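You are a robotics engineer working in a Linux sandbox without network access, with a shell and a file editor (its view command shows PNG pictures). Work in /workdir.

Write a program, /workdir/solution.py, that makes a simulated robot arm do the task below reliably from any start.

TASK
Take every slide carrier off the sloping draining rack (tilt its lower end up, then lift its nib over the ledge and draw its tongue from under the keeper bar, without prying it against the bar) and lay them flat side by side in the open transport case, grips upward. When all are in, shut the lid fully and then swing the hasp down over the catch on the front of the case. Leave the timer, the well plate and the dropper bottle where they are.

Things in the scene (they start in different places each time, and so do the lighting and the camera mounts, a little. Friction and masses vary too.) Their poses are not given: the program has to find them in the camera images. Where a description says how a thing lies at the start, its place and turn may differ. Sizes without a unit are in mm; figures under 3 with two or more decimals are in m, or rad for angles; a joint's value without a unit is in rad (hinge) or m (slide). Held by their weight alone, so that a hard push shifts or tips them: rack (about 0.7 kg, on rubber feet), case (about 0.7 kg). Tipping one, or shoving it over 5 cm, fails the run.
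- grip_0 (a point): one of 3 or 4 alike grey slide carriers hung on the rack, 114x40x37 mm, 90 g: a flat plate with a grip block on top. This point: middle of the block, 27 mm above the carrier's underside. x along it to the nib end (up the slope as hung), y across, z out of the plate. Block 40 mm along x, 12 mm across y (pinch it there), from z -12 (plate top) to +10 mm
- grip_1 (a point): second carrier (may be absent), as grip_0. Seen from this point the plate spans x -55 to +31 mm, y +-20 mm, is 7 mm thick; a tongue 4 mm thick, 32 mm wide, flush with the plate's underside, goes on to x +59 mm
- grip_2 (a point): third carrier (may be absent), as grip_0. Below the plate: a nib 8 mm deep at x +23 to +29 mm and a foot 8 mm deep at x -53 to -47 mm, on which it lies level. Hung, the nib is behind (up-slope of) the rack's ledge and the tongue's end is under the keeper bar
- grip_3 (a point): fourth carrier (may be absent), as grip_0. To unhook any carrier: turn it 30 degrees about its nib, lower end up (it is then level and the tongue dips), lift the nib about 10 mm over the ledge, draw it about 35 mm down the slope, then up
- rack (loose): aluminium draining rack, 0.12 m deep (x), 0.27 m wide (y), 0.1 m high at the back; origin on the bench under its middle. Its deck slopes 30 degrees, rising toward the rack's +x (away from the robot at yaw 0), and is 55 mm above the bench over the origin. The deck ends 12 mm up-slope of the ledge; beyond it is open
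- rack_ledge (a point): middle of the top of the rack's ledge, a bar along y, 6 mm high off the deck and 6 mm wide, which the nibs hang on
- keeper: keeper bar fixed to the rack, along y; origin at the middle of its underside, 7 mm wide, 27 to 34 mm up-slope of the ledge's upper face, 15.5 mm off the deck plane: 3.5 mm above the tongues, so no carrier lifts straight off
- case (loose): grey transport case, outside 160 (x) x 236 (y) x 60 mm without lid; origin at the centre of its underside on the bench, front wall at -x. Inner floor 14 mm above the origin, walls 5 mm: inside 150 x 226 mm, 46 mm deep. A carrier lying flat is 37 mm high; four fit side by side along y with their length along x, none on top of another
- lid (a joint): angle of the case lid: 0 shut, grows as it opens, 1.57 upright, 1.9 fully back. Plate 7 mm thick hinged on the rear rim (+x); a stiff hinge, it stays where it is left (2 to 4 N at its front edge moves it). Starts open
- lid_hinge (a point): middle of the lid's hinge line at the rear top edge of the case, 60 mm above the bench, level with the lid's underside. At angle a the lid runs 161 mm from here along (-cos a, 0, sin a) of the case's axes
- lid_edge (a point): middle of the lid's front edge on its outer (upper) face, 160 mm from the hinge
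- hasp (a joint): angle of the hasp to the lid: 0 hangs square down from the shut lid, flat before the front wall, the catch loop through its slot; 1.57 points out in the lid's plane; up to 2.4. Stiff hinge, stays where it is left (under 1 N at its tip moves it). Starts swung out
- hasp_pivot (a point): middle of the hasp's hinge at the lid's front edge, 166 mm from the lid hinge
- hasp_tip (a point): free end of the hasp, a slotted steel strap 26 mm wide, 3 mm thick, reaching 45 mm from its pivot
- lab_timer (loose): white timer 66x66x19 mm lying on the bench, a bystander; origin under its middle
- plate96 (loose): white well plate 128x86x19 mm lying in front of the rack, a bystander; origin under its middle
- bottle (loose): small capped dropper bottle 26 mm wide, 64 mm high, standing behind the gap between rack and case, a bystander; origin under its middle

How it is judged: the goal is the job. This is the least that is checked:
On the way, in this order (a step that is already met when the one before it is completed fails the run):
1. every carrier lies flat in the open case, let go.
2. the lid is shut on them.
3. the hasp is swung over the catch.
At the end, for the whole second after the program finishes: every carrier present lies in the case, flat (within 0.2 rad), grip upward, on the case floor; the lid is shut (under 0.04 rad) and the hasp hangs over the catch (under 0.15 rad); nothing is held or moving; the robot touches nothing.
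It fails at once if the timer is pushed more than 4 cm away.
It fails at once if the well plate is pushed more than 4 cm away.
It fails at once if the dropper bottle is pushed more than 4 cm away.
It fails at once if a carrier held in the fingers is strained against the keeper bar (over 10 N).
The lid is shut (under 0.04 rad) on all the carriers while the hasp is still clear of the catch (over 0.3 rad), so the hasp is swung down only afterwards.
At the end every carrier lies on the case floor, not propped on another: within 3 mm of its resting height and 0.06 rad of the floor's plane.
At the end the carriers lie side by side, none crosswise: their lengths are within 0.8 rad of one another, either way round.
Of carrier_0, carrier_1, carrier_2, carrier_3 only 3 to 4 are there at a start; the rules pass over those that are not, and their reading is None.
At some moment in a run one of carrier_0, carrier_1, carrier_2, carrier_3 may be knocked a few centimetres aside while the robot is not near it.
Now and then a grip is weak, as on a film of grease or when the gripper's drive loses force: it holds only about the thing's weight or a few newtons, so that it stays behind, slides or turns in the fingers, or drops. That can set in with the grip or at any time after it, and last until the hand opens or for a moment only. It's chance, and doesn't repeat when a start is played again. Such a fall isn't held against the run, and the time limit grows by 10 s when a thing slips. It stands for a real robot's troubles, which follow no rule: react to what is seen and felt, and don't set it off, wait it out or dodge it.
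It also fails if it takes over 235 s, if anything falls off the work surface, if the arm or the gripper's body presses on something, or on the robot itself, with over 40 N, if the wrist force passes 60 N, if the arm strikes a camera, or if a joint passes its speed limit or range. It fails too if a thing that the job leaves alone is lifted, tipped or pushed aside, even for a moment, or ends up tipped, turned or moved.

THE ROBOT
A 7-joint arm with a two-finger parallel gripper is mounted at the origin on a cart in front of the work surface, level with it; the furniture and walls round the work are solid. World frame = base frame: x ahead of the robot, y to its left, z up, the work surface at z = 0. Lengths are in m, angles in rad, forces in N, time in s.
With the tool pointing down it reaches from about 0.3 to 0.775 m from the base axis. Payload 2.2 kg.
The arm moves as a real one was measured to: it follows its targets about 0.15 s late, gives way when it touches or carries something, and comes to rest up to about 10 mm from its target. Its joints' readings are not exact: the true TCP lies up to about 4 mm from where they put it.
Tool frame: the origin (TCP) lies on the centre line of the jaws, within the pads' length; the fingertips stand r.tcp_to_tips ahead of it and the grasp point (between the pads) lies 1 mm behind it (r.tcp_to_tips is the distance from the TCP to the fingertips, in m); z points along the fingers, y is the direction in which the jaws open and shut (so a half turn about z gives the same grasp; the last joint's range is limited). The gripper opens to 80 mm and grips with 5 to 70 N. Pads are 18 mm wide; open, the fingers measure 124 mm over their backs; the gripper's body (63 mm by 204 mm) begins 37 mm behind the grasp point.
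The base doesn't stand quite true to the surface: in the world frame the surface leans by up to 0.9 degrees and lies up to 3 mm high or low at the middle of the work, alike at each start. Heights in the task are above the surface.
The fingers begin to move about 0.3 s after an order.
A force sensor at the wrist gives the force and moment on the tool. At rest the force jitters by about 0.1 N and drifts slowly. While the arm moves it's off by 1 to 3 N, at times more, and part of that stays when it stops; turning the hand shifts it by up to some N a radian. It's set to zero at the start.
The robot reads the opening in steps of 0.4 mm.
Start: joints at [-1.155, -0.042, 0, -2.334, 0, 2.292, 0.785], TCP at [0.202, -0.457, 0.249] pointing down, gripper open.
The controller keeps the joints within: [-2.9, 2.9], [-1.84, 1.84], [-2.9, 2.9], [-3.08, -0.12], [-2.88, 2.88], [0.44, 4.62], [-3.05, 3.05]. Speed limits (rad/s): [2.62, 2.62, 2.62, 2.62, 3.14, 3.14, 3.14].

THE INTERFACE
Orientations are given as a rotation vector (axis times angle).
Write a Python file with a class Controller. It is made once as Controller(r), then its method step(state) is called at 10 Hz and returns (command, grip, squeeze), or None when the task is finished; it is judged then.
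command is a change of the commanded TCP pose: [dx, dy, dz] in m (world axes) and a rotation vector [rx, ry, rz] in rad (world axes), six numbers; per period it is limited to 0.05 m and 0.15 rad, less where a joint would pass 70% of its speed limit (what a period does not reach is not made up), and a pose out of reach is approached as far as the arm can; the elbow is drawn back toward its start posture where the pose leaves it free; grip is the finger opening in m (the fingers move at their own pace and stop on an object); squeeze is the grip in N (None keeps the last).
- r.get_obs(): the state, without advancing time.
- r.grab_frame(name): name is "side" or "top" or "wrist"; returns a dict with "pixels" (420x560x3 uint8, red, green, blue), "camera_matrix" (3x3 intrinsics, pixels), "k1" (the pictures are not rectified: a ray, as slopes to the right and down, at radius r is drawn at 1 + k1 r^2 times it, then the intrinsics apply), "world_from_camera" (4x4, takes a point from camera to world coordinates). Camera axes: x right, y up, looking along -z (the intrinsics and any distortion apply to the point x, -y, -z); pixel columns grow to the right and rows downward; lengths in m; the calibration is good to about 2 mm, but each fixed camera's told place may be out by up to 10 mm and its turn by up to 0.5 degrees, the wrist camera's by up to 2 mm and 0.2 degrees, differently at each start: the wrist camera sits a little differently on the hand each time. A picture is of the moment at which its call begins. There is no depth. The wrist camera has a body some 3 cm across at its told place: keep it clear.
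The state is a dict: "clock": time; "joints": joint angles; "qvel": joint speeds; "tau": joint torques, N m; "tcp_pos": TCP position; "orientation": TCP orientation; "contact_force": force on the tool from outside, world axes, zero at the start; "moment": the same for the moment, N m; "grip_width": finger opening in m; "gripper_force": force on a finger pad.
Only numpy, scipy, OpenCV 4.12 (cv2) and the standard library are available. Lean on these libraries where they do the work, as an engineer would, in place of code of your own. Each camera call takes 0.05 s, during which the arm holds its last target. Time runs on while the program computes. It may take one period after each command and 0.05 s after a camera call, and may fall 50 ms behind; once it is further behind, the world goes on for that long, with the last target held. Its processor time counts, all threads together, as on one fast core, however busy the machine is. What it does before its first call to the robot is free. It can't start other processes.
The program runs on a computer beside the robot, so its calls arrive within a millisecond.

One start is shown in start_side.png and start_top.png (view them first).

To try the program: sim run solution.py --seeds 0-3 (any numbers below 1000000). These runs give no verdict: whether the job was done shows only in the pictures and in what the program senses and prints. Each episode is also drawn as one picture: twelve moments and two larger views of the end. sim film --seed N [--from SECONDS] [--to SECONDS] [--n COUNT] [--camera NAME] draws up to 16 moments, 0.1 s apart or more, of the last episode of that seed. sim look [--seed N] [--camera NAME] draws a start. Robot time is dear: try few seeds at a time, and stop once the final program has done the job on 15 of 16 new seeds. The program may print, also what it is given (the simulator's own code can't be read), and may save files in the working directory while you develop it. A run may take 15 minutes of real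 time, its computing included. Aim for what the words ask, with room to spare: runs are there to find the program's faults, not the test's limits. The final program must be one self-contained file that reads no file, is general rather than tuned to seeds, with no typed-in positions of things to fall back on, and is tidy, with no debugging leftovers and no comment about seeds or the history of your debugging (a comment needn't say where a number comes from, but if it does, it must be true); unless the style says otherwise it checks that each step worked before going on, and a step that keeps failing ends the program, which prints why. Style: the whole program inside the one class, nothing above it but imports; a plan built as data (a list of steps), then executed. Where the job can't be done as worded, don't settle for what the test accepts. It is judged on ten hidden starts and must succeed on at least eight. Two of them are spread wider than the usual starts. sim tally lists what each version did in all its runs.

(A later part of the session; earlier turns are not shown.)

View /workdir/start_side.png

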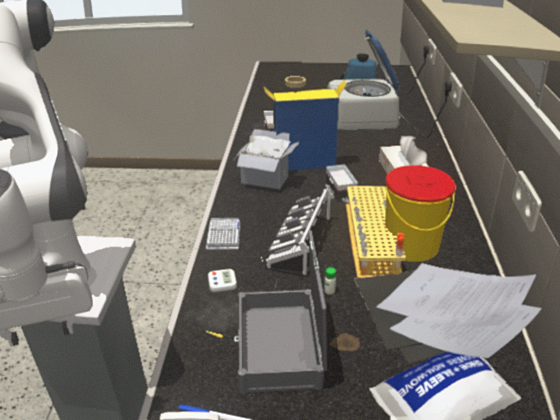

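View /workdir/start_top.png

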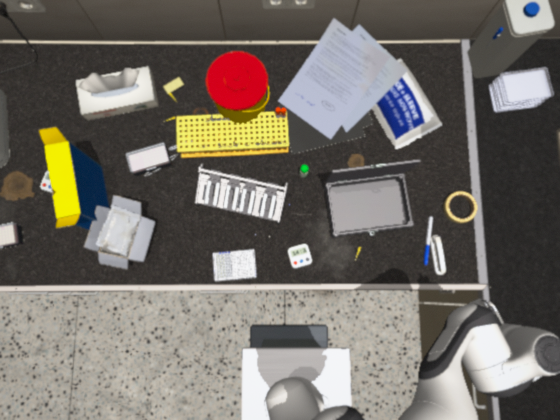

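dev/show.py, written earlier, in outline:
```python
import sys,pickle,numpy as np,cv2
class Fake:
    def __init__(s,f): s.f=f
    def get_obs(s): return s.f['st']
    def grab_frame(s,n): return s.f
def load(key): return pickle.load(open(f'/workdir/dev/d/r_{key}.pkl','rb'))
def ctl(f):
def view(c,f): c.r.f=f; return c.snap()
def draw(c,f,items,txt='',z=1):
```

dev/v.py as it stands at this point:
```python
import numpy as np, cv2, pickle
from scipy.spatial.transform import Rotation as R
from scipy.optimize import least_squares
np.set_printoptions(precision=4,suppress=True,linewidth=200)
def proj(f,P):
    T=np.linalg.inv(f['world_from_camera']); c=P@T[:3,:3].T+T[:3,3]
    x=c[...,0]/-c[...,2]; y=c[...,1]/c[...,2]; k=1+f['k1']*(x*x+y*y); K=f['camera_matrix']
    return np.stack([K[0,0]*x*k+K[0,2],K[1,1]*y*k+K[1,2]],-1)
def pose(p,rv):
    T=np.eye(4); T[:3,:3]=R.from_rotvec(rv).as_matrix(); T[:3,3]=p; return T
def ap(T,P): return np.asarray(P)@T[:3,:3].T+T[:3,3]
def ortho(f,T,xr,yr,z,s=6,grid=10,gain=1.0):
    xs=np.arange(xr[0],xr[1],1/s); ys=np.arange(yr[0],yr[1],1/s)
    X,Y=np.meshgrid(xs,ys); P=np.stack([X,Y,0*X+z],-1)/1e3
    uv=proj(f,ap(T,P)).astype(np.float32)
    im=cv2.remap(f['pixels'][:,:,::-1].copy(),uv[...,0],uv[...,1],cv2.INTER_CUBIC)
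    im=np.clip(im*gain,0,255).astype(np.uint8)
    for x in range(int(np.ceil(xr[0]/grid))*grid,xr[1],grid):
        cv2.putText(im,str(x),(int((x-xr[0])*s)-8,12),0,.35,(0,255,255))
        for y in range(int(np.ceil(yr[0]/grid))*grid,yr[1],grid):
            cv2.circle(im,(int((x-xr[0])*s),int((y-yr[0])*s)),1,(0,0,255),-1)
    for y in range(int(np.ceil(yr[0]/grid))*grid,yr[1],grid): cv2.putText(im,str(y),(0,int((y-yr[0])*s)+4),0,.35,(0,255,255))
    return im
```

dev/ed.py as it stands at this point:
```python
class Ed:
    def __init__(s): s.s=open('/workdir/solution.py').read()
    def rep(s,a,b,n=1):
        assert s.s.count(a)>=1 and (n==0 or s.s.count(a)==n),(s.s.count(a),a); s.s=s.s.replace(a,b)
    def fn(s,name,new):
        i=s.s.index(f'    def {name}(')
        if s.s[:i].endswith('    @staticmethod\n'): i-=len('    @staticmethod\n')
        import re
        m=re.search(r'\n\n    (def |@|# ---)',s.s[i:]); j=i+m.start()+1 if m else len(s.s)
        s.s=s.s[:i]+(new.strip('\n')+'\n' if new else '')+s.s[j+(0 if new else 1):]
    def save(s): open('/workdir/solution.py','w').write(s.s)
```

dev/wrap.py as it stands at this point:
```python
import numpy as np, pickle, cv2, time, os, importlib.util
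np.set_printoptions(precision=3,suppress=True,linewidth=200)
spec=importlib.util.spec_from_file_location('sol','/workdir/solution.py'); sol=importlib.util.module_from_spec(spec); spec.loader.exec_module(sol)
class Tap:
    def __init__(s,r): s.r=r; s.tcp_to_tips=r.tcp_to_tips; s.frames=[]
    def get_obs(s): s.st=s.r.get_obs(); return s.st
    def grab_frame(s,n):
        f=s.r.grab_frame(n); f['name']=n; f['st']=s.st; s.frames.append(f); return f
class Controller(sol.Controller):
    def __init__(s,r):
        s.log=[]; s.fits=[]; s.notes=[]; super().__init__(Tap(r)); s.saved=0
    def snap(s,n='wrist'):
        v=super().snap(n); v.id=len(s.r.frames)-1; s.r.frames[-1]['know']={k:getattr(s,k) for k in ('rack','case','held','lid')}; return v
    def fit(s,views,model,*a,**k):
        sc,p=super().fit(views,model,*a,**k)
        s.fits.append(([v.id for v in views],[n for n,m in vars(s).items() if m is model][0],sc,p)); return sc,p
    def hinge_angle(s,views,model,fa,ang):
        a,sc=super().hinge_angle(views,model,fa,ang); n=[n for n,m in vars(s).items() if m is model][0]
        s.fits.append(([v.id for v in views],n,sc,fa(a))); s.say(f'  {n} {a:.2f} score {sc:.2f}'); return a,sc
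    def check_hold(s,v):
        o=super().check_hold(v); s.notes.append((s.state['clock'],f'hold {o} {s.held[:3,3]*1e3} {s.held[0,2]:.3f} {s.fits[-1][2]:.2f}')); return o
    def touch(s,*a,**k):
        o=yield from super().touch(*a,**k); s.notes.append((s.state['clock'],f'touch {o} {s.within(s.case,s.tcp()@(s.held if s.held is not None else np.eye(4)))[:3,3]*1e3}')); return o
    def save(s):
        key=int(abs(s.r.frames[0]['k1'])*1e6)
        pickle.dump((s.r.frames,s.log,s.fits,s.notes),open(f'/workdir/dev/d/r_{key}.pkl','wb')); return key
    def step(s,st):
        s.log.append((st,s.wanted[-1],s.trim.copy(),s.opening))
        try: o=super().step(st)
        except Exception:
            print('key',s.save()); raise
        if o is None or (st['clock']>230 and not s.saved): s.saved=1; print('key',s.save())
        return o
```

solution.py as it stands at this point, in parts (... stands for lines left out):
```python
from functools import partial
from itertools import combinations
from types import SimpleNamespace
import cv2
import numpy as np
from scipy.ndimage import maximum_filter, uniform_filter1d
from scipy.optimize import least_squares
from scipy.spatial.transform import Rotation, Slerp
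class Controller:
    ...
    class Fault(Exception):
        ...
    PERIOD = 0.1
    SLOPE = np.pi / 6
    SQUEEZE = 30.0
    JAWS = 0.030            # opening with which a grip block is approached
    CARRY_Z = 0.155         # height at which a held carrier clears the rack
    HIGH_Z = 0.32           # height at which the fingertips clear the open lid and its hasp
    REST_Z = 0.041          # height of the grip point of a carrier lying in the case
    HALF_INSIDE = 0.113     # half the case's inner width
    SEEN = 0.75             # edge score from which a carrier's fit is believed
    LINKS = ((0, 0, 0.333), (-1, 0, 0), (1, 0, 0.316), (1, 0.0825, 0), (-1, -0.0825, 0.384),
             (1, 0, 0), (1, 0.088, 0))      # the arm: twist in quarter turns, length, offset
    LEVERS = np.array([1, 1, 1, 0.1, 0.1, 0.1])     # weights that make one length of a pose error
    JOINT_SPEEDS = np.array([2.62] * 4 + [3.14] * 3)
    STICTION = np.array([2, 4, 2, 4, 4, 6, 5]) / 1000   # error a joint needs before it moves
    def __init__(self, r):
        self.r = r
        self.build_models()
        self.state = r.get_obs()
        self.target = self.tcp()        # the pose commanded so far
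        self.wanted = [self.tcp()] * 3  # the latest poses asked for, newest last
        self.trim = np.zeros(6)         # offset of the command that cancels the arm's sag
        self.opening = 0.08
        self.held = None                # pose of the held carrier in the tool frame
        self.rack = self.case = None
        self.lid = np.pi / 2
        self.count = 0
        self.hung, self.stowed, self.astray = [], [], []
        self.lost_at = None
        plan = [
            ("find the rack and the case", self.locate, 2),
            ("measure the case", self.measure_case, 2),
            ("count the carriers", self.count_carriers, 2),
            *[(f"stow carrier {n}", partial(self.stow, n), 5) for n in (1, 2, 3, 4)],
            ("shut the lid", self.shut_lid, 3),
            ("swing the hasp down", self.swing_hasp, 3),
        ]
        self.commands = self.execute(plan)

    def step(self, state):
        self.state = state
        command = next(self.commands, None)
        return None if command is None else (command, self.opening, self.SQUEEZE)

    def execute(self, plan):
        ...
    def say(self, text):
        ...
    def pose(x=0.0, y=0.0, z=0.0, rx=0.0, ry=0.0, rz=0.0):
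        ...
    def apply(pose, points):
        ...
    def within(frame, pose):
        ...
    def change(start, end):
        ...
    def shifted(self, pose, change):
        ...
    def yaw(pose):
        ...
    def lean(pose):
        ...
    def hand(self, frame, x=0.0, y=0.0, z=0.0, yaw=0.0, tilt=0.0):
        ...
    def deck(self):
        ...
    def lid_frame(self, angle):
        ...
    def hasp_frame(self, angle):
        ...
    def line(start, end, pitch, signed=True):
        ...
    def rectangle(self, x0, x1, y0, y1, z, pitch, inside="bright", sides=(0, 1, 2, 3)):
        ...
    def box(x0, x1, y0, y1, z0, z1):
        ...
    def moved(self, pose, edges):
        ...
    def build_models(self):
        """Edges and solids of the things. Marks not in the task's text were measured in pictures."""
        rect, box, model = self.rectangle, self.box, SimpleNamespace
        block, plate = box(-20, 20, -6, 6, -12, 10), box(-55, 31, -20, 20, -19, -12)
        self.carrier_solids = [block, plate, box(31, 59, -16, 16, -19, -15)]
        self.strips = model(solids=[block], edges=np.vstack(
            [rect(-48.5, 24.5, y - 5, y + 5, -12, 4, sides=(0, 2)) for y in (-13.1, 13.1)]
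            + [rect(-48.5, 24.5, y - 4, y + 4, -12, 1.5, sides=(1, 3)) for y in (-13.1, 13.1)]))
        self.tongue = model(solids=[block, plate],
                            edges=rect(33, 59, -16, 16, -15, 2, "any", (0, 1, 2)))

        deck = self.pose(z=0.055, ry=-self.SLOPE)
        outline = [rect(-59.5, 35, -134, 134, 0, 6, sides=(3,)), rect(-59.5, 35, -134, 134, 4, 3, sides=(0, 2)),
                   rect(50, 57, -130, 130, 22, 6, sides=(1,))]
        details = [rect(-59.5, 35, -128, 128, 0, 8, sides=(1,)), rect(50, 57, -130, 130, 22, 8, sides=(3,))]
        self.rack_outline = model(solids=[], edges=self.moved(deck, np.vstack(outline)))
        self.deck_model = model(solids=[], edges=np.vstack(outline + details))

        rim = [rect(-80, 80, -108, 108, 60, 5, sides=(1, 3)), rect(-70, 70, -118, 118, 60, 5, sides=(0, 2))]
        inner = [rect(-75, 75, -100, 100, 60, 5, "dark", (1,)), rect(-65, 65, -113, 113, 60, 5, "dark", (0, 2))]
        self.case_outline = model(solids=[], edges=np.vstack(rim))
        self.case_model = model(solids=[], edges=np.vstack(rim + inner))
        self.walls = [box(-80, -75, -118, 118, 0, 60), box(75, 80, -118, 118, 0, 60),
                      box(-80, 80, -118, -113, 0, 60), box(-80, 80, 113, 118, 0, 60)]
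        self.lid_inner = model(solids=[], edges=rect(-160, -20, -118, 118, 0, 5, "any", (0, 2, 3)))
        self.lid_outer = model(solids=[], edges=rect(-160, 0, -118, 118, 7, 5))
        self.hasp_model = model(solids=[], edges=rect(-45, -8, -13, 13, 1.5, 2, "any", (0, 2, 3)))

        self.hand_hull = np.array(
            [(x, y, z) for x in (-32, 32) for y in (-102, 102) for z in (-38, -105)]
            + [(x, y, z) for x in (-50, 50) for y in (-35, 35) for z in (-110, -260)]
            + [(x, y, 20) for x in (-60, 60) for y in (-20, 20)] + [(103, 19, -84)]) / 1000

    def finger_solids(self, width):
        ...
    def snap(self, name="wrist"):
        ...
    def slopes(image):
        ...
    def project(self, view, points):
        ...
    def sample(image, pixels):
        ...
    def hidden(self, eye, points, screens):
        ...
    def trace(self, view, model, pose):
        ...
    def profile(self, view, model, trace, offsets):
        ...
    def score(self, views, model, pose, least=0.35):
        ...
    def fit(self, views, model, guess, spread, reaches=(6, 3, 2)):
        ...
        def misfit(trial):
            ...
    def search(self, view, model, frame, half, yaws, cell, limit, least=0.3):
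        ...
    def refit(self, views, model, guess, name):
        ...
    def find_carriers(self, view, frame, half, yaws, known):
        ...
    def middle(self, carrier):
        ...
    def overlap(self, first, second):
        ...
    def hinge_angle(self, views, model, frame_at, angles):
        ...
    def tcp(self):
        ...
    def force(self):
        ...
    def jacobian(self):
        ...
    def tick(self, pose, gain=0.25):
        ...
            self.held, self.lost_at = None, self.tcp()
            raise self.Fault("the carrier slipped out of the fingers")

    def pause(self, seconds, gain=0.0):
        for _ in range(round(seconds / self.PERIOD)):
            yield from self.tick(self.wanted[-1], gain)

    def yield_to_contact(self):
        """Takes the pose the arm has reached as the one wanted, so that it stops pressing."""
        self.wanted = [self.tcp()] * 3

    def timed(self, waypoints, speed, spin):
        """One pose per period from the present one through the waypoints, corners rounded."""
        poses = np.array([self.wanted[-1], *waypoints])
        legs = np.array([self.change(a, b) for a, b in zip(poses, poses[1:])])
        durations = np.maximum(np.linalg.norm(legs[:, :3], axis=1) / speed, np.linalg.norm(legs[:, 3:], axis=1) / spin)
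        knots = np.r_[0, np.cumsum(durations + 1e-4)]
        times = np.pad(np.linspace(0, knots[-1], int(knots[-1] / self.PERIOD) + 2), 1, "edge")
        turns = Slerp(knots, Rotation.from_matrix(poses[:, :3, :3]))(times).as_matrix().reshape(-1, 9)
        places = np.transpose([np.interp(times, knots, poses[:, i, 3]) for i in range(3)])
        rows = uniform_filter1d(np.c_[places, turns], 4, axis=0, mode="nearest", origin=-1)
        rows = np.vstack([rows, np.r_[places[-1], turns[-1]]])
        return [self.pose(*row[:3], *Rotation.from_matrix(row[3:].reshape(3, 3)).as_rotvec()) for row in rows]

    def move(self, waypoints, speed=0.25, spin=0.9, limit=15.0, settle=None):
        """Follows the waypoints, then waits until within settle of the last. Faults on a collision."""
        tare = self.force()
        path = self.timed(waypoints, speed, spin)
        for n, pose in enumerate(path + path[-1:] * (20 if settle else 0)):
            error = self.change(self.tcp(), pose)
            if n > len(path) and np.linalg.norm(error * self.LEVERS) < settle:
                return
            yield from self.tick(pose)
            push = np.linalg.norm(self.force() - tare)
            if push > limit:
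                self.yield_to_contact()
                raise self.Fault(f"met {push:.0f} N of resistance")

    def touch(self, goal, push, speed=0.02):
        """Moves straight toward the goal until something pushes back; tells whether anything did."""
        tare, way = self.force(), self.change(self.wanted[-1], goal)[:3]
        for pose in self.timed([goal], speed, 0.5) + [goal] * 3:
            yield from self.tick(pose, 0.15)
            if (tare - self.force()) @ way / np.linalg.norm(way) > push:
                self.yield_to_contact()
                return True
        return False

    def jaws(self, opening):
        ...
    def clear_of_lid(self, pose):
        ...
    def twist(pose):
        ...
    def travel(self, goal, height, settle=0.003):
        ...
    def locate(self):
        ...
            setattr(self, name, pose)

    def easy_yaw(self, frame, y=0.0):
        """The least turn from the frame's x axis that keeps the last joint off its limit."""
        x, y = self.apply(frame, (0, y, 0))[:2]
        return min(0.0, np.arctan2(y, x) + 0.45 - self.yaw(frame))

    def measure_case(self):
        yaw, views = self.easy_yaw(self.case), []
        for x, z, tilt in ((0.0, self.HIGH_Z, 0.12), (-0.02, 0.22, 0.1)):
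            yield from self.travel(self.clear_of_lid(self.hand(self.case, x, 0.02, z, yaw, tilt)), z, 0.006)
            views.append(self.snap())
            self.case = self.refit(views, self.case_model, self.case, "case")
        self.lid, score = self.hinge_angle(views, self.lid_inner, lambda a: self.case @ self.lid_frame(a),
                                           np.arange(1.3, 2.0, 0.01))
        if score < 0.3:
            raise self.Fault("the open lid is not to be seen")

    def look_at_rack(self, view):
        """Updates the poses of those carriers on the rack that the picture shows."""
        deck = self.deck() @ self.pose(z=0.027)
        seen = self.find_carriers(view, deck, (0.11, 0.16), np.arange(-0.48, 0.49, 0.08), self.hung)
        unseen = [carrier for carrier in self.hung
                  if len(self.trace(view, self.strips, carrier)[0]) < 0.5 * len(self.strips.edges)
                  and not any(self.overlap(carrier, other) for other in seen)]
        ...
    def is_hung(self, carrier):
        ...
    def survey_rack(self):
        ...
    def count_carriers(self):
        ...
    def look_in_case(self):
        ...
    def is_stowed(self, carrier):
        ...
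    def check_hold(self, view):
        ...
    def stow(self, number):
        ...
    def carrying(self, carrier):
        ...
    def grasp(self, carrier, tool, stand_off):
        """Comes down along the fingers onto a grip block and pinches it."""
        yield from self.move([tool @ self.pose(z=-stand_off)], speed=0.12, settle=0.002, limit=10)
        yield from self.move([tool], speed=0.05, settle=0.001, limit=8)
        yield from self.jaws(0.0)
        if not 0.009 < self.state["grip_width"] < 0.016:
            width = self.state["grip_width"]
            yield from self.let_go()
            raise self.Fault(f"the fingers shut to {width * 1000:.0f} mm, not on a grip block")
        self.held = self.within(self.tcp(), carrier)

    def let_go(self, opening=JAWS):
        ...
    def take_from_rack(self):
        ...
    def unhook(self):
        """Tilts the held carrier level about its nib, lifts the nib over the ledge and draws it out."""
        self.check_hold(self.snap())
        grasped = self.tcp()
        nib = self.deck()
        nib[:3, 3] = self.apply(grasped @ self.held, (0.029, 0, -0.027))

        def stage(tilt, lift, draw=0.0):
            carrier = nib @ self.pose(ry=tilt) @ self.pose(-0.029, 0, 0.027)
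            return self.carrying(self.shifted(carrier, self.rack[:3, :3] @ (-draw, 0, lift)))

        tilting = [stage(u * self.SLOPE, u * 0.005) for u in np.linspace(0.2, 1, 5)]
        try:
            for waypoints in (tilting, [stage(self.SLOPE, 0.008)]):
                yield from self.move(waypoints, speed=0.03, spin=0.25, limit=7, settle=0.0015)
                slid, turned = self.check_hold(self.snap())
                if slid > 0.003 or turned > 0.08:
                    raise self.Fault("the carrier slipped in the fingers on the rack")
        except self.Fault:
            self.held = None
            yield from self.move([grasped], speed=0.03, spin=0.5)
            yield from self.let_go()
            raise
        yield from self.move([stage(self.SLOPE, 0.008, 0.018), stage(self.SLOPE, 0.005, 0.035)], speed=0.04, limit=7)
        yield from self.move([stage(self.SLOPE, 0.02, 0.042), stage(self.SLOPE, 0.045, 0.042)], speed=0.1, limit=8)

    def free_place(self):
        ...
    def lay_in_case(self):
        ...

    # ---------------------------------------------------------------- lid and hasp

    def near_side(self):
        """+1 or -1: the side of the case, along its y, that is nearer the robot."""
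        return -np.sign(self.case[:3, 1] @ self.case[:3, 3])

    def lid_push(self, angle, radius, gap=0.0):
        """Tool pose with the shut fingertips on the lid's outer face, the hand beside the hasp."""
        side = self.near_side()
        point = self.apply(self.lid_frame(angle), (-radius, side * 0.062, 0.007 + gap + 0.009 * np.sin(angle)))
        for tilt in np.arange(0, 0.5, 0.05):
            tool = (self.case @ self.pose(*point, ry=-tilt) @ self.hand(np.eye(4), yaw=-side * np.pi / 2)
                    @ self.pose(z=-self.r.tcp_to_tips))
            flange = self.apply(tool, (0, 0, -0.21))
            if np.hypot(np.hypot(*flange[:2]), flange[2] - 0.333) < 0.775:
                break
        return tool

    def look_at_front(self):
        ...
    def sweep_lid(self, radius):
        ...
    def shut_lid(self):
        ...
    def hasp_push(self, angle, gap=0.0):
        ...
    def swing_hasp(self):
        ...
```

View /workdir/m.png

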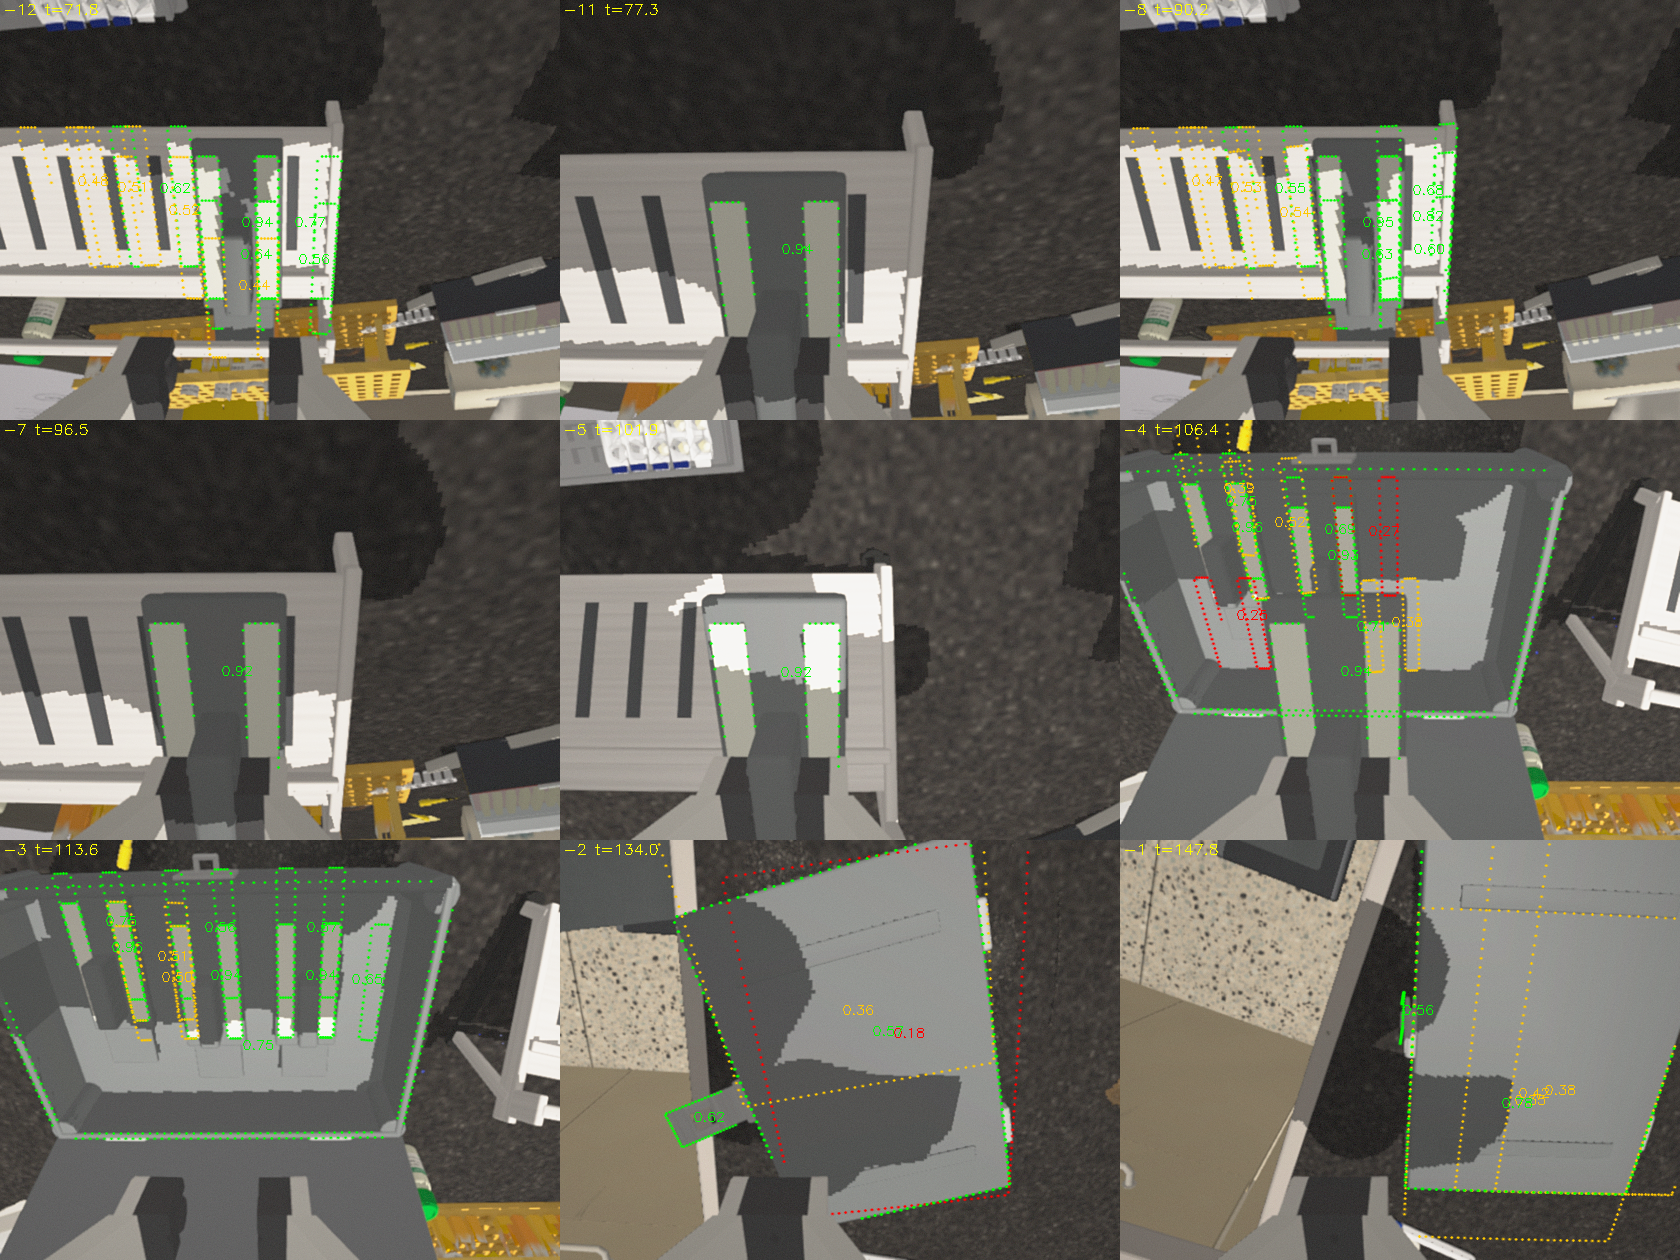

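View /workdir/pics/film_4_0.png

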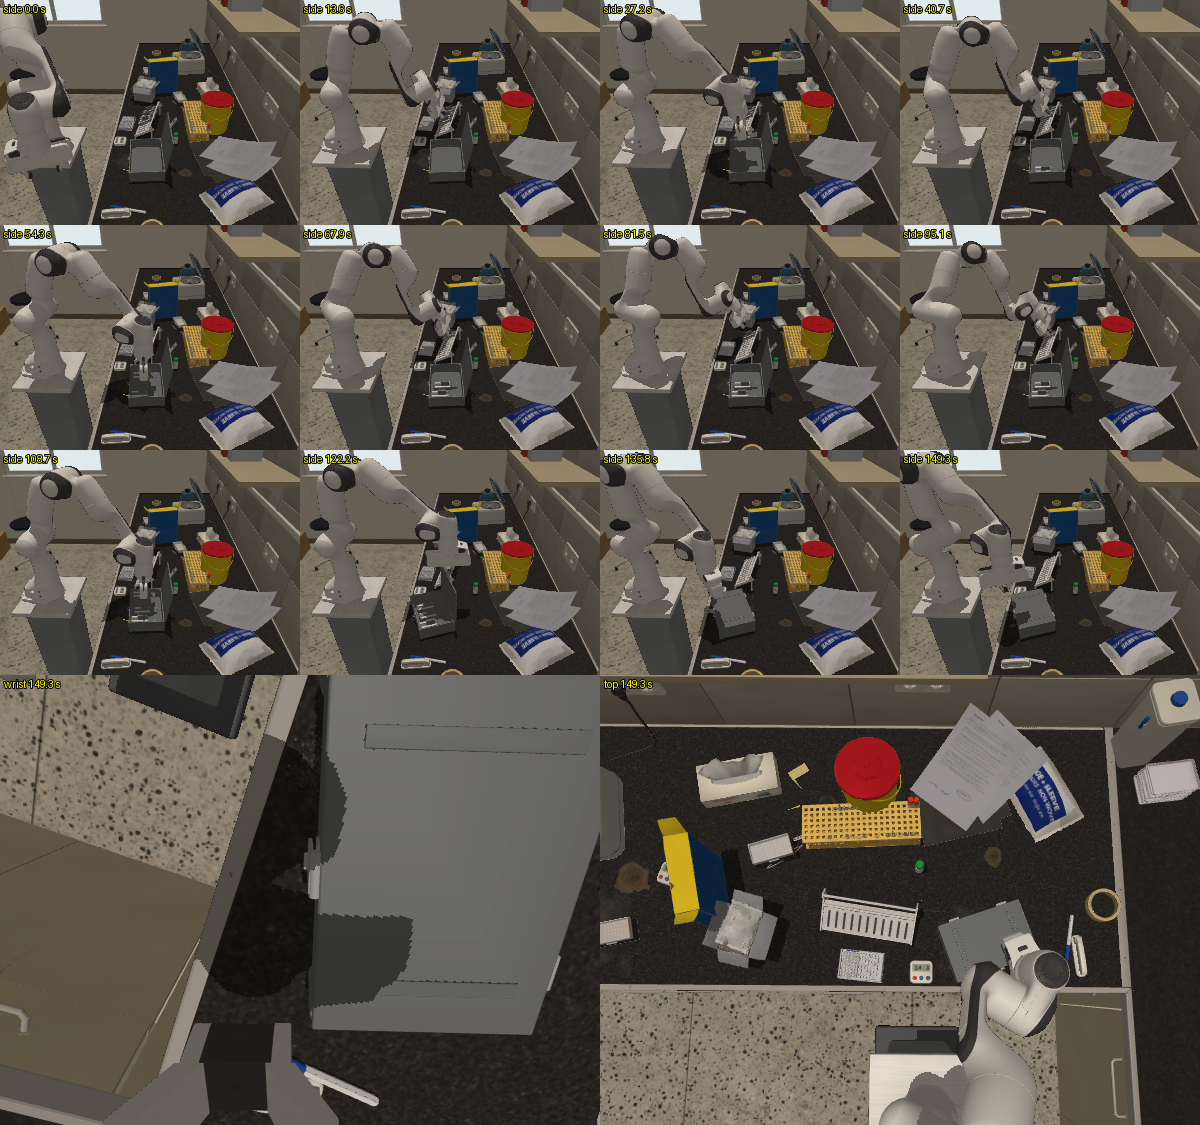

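```bash
cd /workdir; sim film --seed 0 --from 119.2 --to 124.2 --n 12 --camera side
```

```text
picture: /workdir/pics/part_0_0.png
```

View /workdir/pics/part_0_0.png

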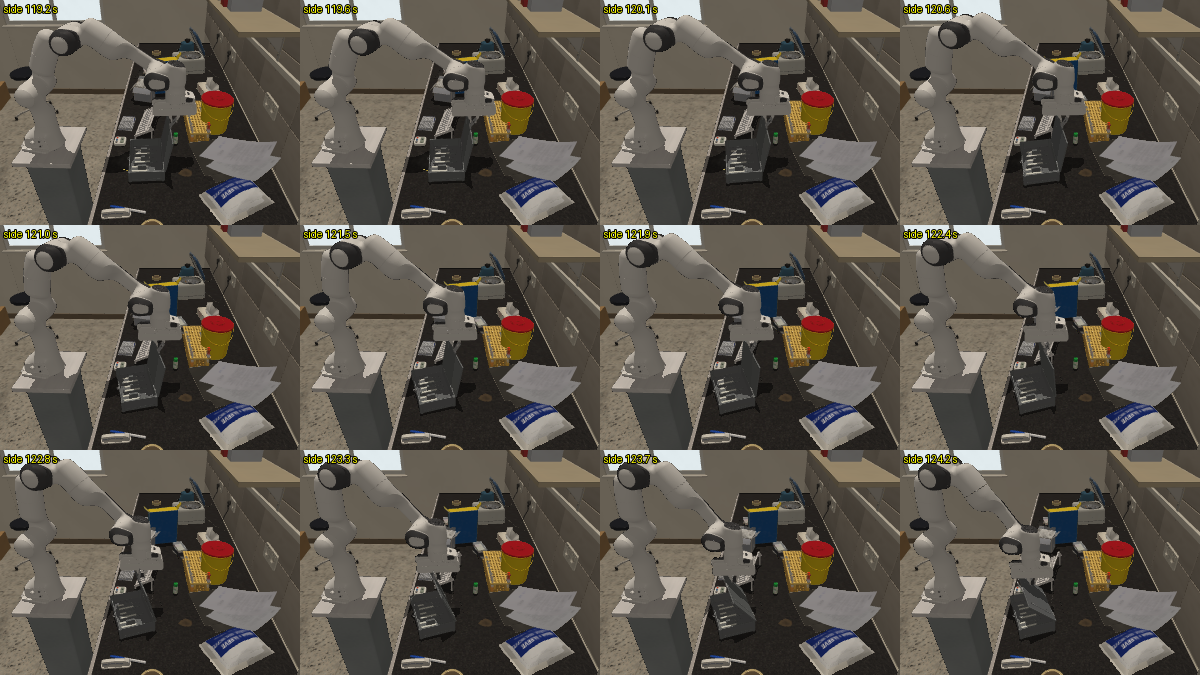

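```bash
cd /workdir/dev; python3 - <<'E'
from show import *
fr,log,fits,notes=load(36537)
for t,n in notes: print(round(t,1),n)
z=lambda f,a,b,g=2.2: np.clip(cv2.resize(f['pixels'][a:a+100,b:b+130,::-1],None,fx=6,fy=6,interpolation=cv2.INTER_CUBIC)*g,0,255).astype(np.uint8)
sheet([z(fr[-2],225,85,1.8),z(fr[-1],135,225,1.6),z(fr[-3],0,140),z(fr[1],320,150,1.2)],2)
import v
f=fr[-3]; c=ctl(f); print(f['world_from_camera'])
cv2.imwrite('../m2.png',np.hstack([v.ortho(f,c.case@c.pose(-.08,0,0,ry=-np.pi/2),(0,70),(-30,30),d,9,10,2) for d in (0,12)]))
E
```

View /workdir/m.png

```text
17.6 hold (np.float64(0.0016800794215795197), np.float64(0.0073112549738914975)) [-0.248  1.442  0.239] 0.004 0.94
21.9 hold (np.float64(0.00017402534689180246), np.float64(0.0043576594983420315)) [-0.417  1.441  0.281] 0.007 0.94
22.7 hold (np.float64(2.73262771947046e-05), np.float64(0.0010871380212838112)) [-0.427  1.461  0.265] 0.006 0.94
26.9 hold (np.float64(0.0002938593585569533), np.float64(0.005742093745375545)) [-0.34   1.576  0.521] 0.008 0.94
31.5 touch True [ -6.051 -69.15   40.117]
42.4 hold (np.float64(0.0016602376723342856), np.float64(0.008038968870748193)) [-0.348  1.399  0.946] 0.008 0.94
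46.8 hold (np.float64(0.0005084839083016019), np.float64(0.020569338375402164)) [-0.66   1.419  1.346] -0.012 0.93
47.5 hold (np.float64(0.0001296194626994266), np.float64(0.0057769725225178745)) [-0.639  1.433  1.219] -0.007 0.92
51.9 hold (np.float64(0.0002417059823304763), np.float64(0.011356359547327914)) [-0.517  1.614  1.322] 0.001 0.93
56.9 touch True [-5.906 -6.024 40.308]
67.8 hold (np.float64(0.0016637807299349134), np.float64(0.0067328793399122205)) [0.422 1.438 1.446] 0.000 0.94
77.3 hold (np.float64(0.00141830473940372), np.float64(0.015729719496232177)) [0.28  1.487 1.271] 0.010 0.94
86.0 hold (np.float64(0.0012017405406385367), np.float64(0.007243148838319156)) [-0.333  1.425  0.853] 0.010 0.94
96.5 hold (np.float64(0.0015249566677596287), np.float64(0.005366839363267025)) [0.225 1.383 0.356] 0.003 0.92
101.1 hold (np.float64(0.00011877526592912217), np.float64(0.015342296476449854)) [0.258 1.442 0.453] -0.012 0.92
101.9 hold (np.float64(0.00015027374059979666), np.float64(0.002901171801183557)) [0.202 1.46  0.591] -0.015 0.92
106.4 hold (np.float64(0.0007690620978422582), np.float64(0.023133016327283866)) [ 0.377  1.659 -0.131] 0.008 0.94
111.0 touch True [-5.598 53.43  41.172]
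126.9 touch True [-73.415  61.48   74.959]
132.2 touch True [-66.226  62.002  75.004]
143.6 touch True [-99.229   1.692  32.07 ]
[[-0.0623 -0.8337 -0.5487  0.419 ]
 [ 0.998  -0.0552 -0.0295 -0.1107]
 [-0.0056 -0.5495  0.8355  0.2428]
 [ 0.      0.      0.      1.    ]]
```

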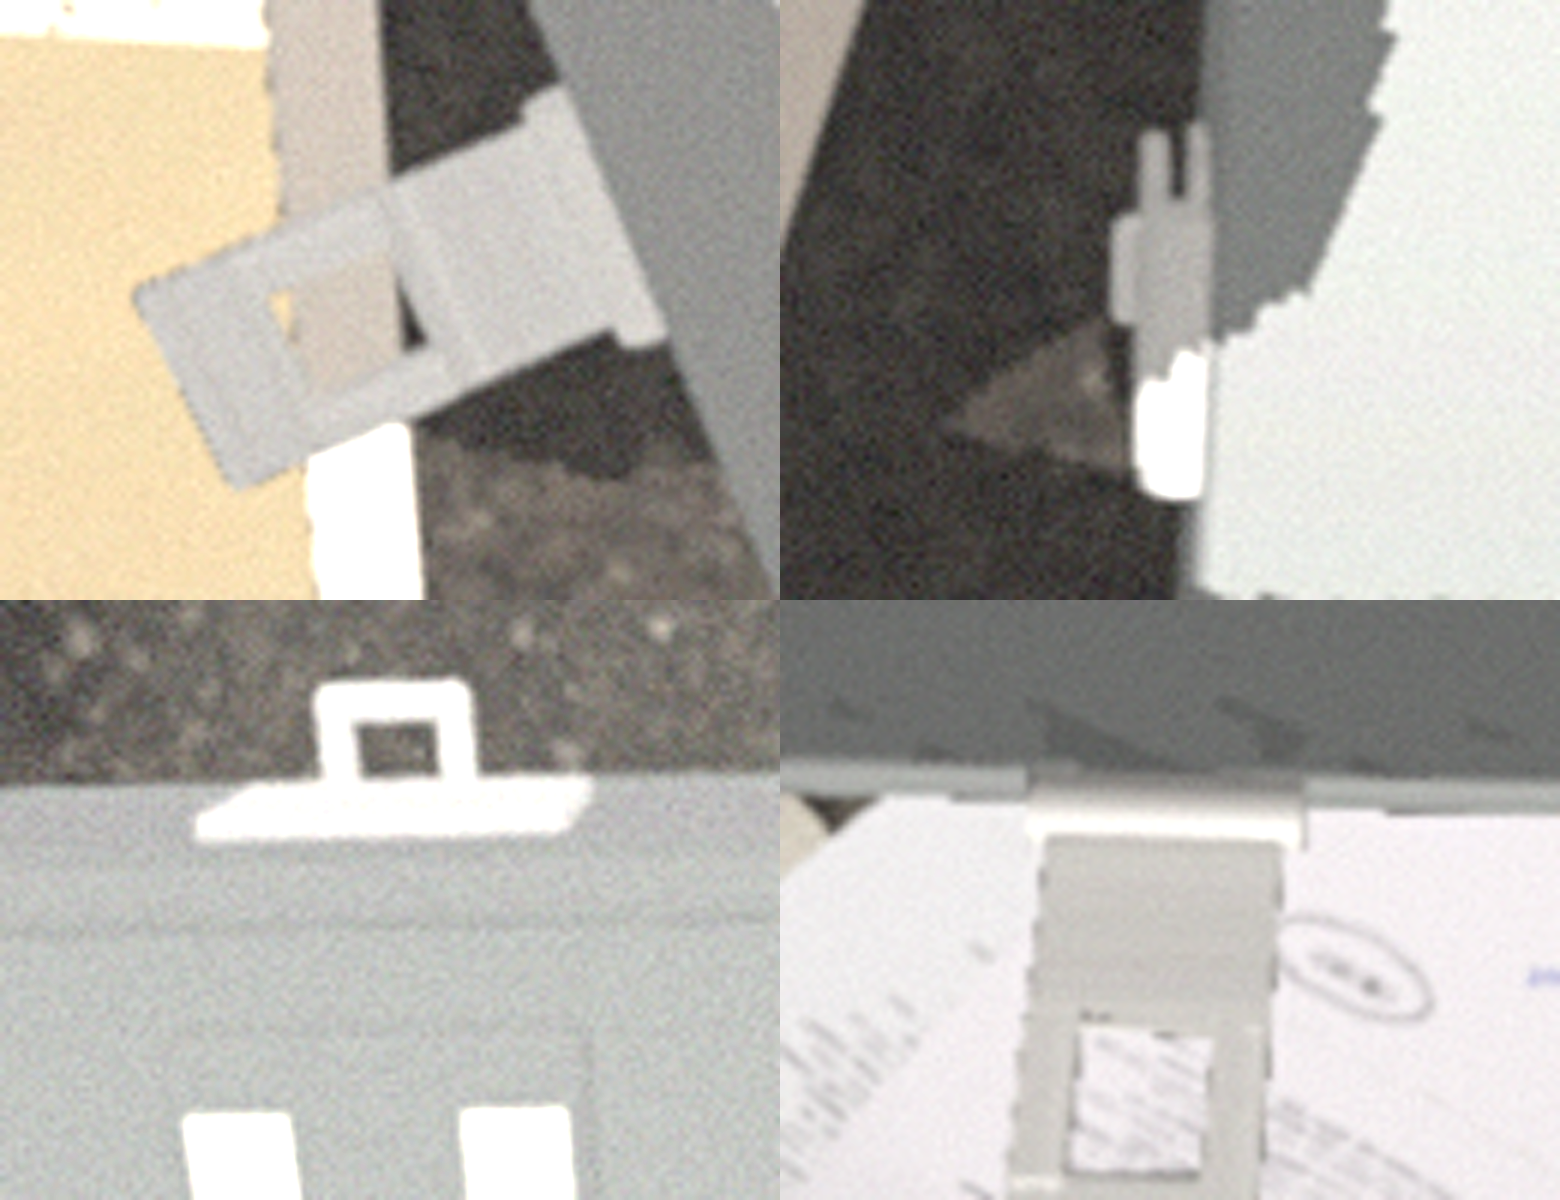

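```bash
cd /workdir/dev; python3 - <<'E'
from ed import Ed
e=Ed()
e.rep("        self.opening = 0.08\n","        self.opening, self.squeeze = 0.08, self.SQUEEZE\n")
e.rep("(command, self.opening, self.SQUEEZE)","(command, self.opening, self.squeeze)")
e.rep('''            ("shut the lid", self.shut_lid, 3),
''','''            ("turn the lid down", self.turn_lid, 3),
            ("press the lid shut", self.press_lid, 3),
''')
e.rep('''        self.hasp_model = model(solids=[], edges=rect(-45, -8, -13, 13, 1.5, 2, "any", (0, 2, 3)))
''','''        self.hasp_model = model(solids=[], edges=rect(-45, -14, -13, 13, 1.5, 2, sides=(0, 2, 3)))
''')
e.fn('move','''
    def move(self, waypoints, speed=0.25, spin=0.9, ease=4, limit=15.0, settle=None, gain=0.25, watch=None):
        """Follows the waypoints, then waits until within settle of the last.

        Faults if the force changes by more than the limit. watch is called with that change every period.
        """
        tare = self.force()
        path = self.timed(waypoints, speed, spin, ease)
        for n, pose in enumerate(path + path[-1:] * (15 if settle else 0)):
            if n > len(path) and np.linalg.norm(self.change(self.tcp(), pose) * self.LEVERS) < settle:
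                return
            yield from self.tick(pose, gain)
            push = self.force() - tare
            complaint = f"met {np.linalg.norm(push):.0f} N" if np.linalg.norm(push) > limit else watch and watch(push)
            if complaint:
                yield from self.relax()
                raise self.Fault(complaint)
''')
e.rep('''        Faults if the force changes by more than the limit. watch is called with that change every period.''','''        Faults if the force changes by more than the limit, or if watch, given that change, complains.''')
e.fn('yield_to_contact','''
    def relax(self):
        """Takes the pose the arm has reached as the one wanted, so that it stops pressing."""
        self.wanted = [self.tcp()] * 3
        yield from self.pause(0.3)
''')
e.rep("                self.yield_to_contact()\n                return True","                yield from self.relax()\n                return True")
e.rep("def timed(self, waypoints, speed, spin):","def timed(self, waypoints, speed, spin, ease=4):")
e.rep('''+ 2), 1, "edge")''','''+ 2), ease // 2, "edge")''')
e.rep('''        rows = uniform_filter1d(np.c_[places, turns], 4, axis=0, mode="nearest", origin=-1)
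        rows = np.vstack([rows, np.r_[places[-1], turns[-1]]])
''','''        rows = uniform_filter1d(np.c_[places, turns], ease, axis=0, mode="nearest")[2:]
''')
e.rep('corners rounded."""','smoothed over ease periods."""')
e.fn('jaws','''
    def jaws(self, opening, squeeze=SQUEEZE):
        """Orders an opening and waits for the fingers to come to rest."""
        self.opening, self.squeeze = opening, squeeze
        yield from self.pause(0.4)
        for _ in range(20):
            before = self.state["grip_width"]
            yield from self.pause(self.PERIOD)
            if abs(self.state["grip_width"] - before) < 3e-4:
                break
''')
e.fn('measure_case','''
    def measure_case(self):
        """Measures the case and the angle of its open lid from well above."""
        yield from self.travel(self.hand(self.case, -0.01, 0.02, self.HIGH_Z, self.easy_yaw(self.case), 0.12),
                               self.HIGH_Z, 0.006)
        view = self.snap()
        self.case = self.refit([view], self.case_model, self.case, "case")
        angle, score = self.hinge_angle([view], self.lid_inner, lambda a: self.case @ self.lid_frame(a),
                                        np.arange(0.7, 2.0, 0.01))
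        if score < 0.4:
            raise self.Fault("the open lid is not to be seen")
        self.lid = angle
''')
e.rep("speed=0.12, settle=0.002, limit=10","speed=0.12, settle=0.003, limit=10"); e.rep("speed=0.05, settle=0.001, limit=8","speed=0.04, settle=0.0015, limit=8")
e.rep('''        tilting = [stage(u * self.SLOPE, u * 0.005) for u in np.linspace(0.2, 1, 5)]
''','''        def prying(push):
            return push @ nib[:3, 2] < -6 and "the tongue bears on the keeper bar"

        tilting = [stage(u * self.SLOPE, 0.002 + u * 0.003) for u in np.linspace(0.03, 1, 5)]
''')
e.rep("speed=0.03, spin=0.25, limit=7, settle=0.0015)","speed=0.02, spin=0.25, ease=8, limit=14, settle=0.0015, watch=prying)")
e.rep("0.005, 0.035)], speed=0.04, limit=7)","0.005, 0.035)], speed=0.04, limit=8, watch=prying)")
i=e.s.index("    def lid_push(")
e.s=e.s[:i]+'''    def beside_hasp(self, point, lean, depth):
        """Tool pose with the jaws across the lid and a point depth behind the fingertips at the point given.

        The point is in the case's frame; lean is the angle of a lid that would lie along the fingers.
        """
        frame = self.case @ self.pose(*point, ry=lean - np.pi / 2)
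        return self.hand(frame, z=self.r.tcp_to_tips - depth, yaw=-self.near_side() * np.pi / 2)

    def lid_pinch(self, angle, lean, radius=0.146):
        point = self.apply(self.lid_frame(angle), (-radius, self.near_side() * 0.062, 0.0035))
        return self.beside_hasp(point, min(angle, lean), 0.015)

    def lid_push(self, angle, gap=0.0):
        point = (-0.14, self.near_side() * 0.062, 0.007 + gap + 0.009 * np.sin(angle))
        return self.beside_hasp(self.apply(self.lid_frame(angle), point), np.pi / 2, 0.0)

    def in_reach(self, tool):
        x, y, z = self.apply(np.linalg.inv(tool), (0, 0, self.LINKS[0][2]))
        return np.hypot(np.hypot(x, y) - self.LINKS[6][1], z + 0.21) < 0.70

    def turn_lid(self):
        """Pinches the lid and turns it well past upright.

        A mere push there would slide the case along the bench; the pinch turns the lid with a couple.
        Where the arm cannot line the fingers up with the lid, they close on it as it comes into line.
        """
        start, end = self.lid, 0.9
        if start < end + 0.15:
            return
        lean = next((a for a in np.arange(start, start - 0.6, -0.05)
                     if self.in_reach(self.lid_pinch(start, a, 0.195))), start - 0.6)
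        self.opening = 0.05
        above = self.lid_pinch(start, lean, 0.195)
        before = self.beside_hasp((-0.05, self.near_side() * 0.062, 0.26), np.pi / 2, 0.0)
        try:
            yield from self.travel(before, 0.26, None)
            yield from self.move([above], speed=0.2, spin=0.5, settle=0.003)
            yield from self.move([self.lid_pinch(start, lean)], speed=0.06, limit=8, settle=0.002)
            yield from self.jaws(0.0, 6.0)
            width = self.state["grip_width"]
            if not 0.004 < width < 0.012 + 0.04 * np.tan(start - lean):
                raise self.Fault(f"the fingers shut to {width * 1000:.0f} mm, not on the lid")

            def follow(_):
                x, _, z = self.apply(np.linalg.inv(self.case @ self.lid_frame(0)), self.apply(self.wanted[-1], (0, 0, -0.007)))
                self.lid = np.arctan2(z, -x) - 0.024
                expected = np.interp(self.lid, (lean, start + 1e-3), (0.007, width))
                self.opening, self.squeeze = max(0.0, expected - 0.003) * (self.lid > lean), 50.0
                return self.state["grip_width"] > expected + 0.007 and "the lid does not turn with the fingers"

            sweep = [self.lid_pinch(a, lean, 0.143) for a in np.linspace(start, end, 20)]
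            yield from self.move(sweep, speed=0.04, spin=0.3, ease=6, limit=25, gain=0.0, watch=follow)
        except self.Fault:
            yield from self.let_go(0.05)
            yield from self.measure_case()
            raise
        self.lid = end
        yield from self.jaws(0.03)
        yield from self.move([self.lid_pinch(end, lean, 0.195)], speed=0.1)

    def look_at_front(self):
        """Measures the lowered lid, and by it the case, from above the front wall; returns the picture."""
        side = self.near_side()
        yield from self.travel(self.hand(self.case, -0.13 - side * 0.019, -side * 0.02, 0.21, -side * np.pi / 2),
                               0.21, 0.005)
        view = self.snap()
        lid = self.refit([view], self.lid_outer, self.case @ self.lid_frame(0), "lid")
        _, lid = self.fit([view], self.lid_outer, lid, (0.005, 0.005, 0.002, 0.003, 0.05, 0.02), (10, 5, 2))
        self.lid = np.arcsin(-self.within(self.case, lid)[2, 0])
        self.case = lid @ np.linalg.inv(self.lid_frame(self.lid))
        return view

    def press_lid(self):
        """Pushes the half-lowered lid down with the shut fingertips and presses it home."""
        self.opening = 0.0
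        over = self.lid_push(self.lid, 0.02)
        height = max(over[2, 3] + 0.045, self.wanted[-1][2, 3])
        yield from self.travel(over, height, None)
        sweep = [self.lid_push(a) for a in np.linspace(max(self.lid, 0.1), 0.1, 12)]
        yield from self.move(sweep, speed=0.06, limit=20, gain=0.1)
        pressed = yield from self.touch(self.lid_push(0, -0.02), 8.0)
        self.lid = 0.0
        yield from self.look_at_front()
        if not pressed or self.lid > 0.03:
            raise self.Fault(f"the lid stands at {self.lid:.2f} rad")

    def hasp_push(self, angle, gap=0.0):
        """Tool pose with the fingertips on the hasp's end, beyond its slot."""
        tilt = np.interp(angle, (0.5, 2.0), (0.5, 0.0))
        radius = np.interp(angle, (0.0, 0.6, 1.4), (0.043, 0.043, 0.034))
        strap = self.lid_frame(0) @ self.hasp_frame(angle)
        point = self.apply(strap, (-radius, 0, 0.0015 + gap + 0.009 * abs(np.cos(angle + tilt))))
        return self.hand(self.case, *point, np.pi, -tilt) @ self.pose(z=-self.r.tcp_to_tips)

    def swing_hasp(self):
        """Sweeps the fingertips through the hasp's whole range and presses it over the catch."""
        self.opening = 0.007
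        sweep = [self.hasp_push(angle) for angle in np.linspace(2.55, 0.25, 20)]
        yield from self.travel(self.shifted(sweep[0], (0, 0, 0.03)), 0.15)
        yield from self.move(sweep, speed=0.035, spin=0.3, limit=12, settle=0.003)
        yield from self.touch(self.hasp_push(0, -0.005), 2.5, 0.012)
        yield from self.move([self.hasp_push(0, 0.025)], speed=0.08)
        view = yield from self.look_at_front()
        lid = self.case @ self.lid_frame(self.lid)
        angle, _ = self.hinge_angle([view], self.hasp_model, lambda a: lid @ self.hasp_frame(a), np.arange(-0.04, 2.5, 0.02))
        if angle > 0.11 or self.lid > 0.03:
            raise self.Fault(f"the hasp stands at {angle:.2f} rad and the lid at {self.lid:.2f} rad")
'''
e.save()
s=open('wrap.py').read()
s=s.replace("    def save(s):","""    def look_at_front(s):
        c=s.case; v=yield from super().look_at_front(); s.say(f'  lid {s.lid:.3f} case moved {s.change(c,s.case)*1e3}'); return v
    def save(s):""")
open('wrap.py','w').write(s)
E
cd ..; sim run dev/wrap.py --seeds 5-6
```

```text
seed 5: ran (123.14 s, 1.69 s of it while the program computed)
  peaks (forces smoothed over 0.04 s; joint_speed as a share of its limit): {'wrist_N': 17.26, 'joint_speed': 0.7}
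  printed:
    [  0.1 s] find the rack and the case: done
    [  6.1 s]   lid_inner 1.71 score 0.70
    [  6.1 s] measure the case: done
    [  8.4 s] 3 carriers on the rack
    [  8.4 s] count the carriers: done
    [ 31.4 s] stow carrier 1: done
    [ 55.0 s] stow carrier 2: done
    [ 78.4 s] stow carrier 3: done
    [ 78.4 s] stow carrier 4: done
    [ 90.1 s] turn the lid down: done
    [ 97.3 s]   lid -0.003 case moved [-5.468 -1.339 -0.37  -0.844 -0.185 86.84 ]
    [ 97.3 s] press the lid shut: done
    [111.4 s]   lid -0.010 case moved [54.9   42.38   0.869 -0.912  0.036 10.192]
    [111.4 s]   hasp_model 1.56 score 0.27
    [111.4 s] swing the hasp down: try 1 failed: the hasp stands at 1.56 rad and the lid at -0.01 rad
    [117.7 s] swing the hasp down: try 2 failed: met 21 N
    [121.8 s] swing the hasp down: try 3 failed: met 14 N
    [121.8 s] stopping: could not swing the hasp down
    key 36537
seed 6: ran (76.5 s, 2.9 s of it while the program computed)
  peaks (forces smoothed over 0.04 s; joint_speed as a share of its limit): {'wrist_N': 10.6, 'joint_speed': 0.69}
  printed:
    [  0.1 s] find the rack and the case: done
    [  6.3 s]   lid_inner 1.47 score 0.60
    [  6.3 s] measure the case: done
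    [  8.7 s] 3 carriers on the rack
    [  8.7 s] count the carriers: done
    [ 20.3 s] stow carrier 1: try 1 failed: the carrier slipped in the fingers on the rack
    [ 21.9 s] stow carrier 1: try 2 failed: the carrier is no longer where it hung
    [ 45.1 s] stow carrier 1: done
    [ 69.7 s] stow carrier 2: done
    [ 71.8 s] stow carrier 3: try 1 failed: no carrier is left on the rack
    [ 72.7 s] stow carrier 3: try 2 failed: no carrier is left on the rack
    [ 73.5 s] stow carrier 3: try 3 failed: no carrier is left on the rack
    [ 74.2 s] stow carrier 3: try 4 failed: no carrier is left on the rack
    [ 74.9 s] stow carrier 3: try 5 failed: no carrier is left on the rack
    [ 74.9 s] stopping: could not stow carrier 3
    key 36537
seed 5 drawn, picture: /workdir/pics/film_6_5.png
seed 6 drawn, picture: /workdir/pics/film_6_6.png
2 run
```

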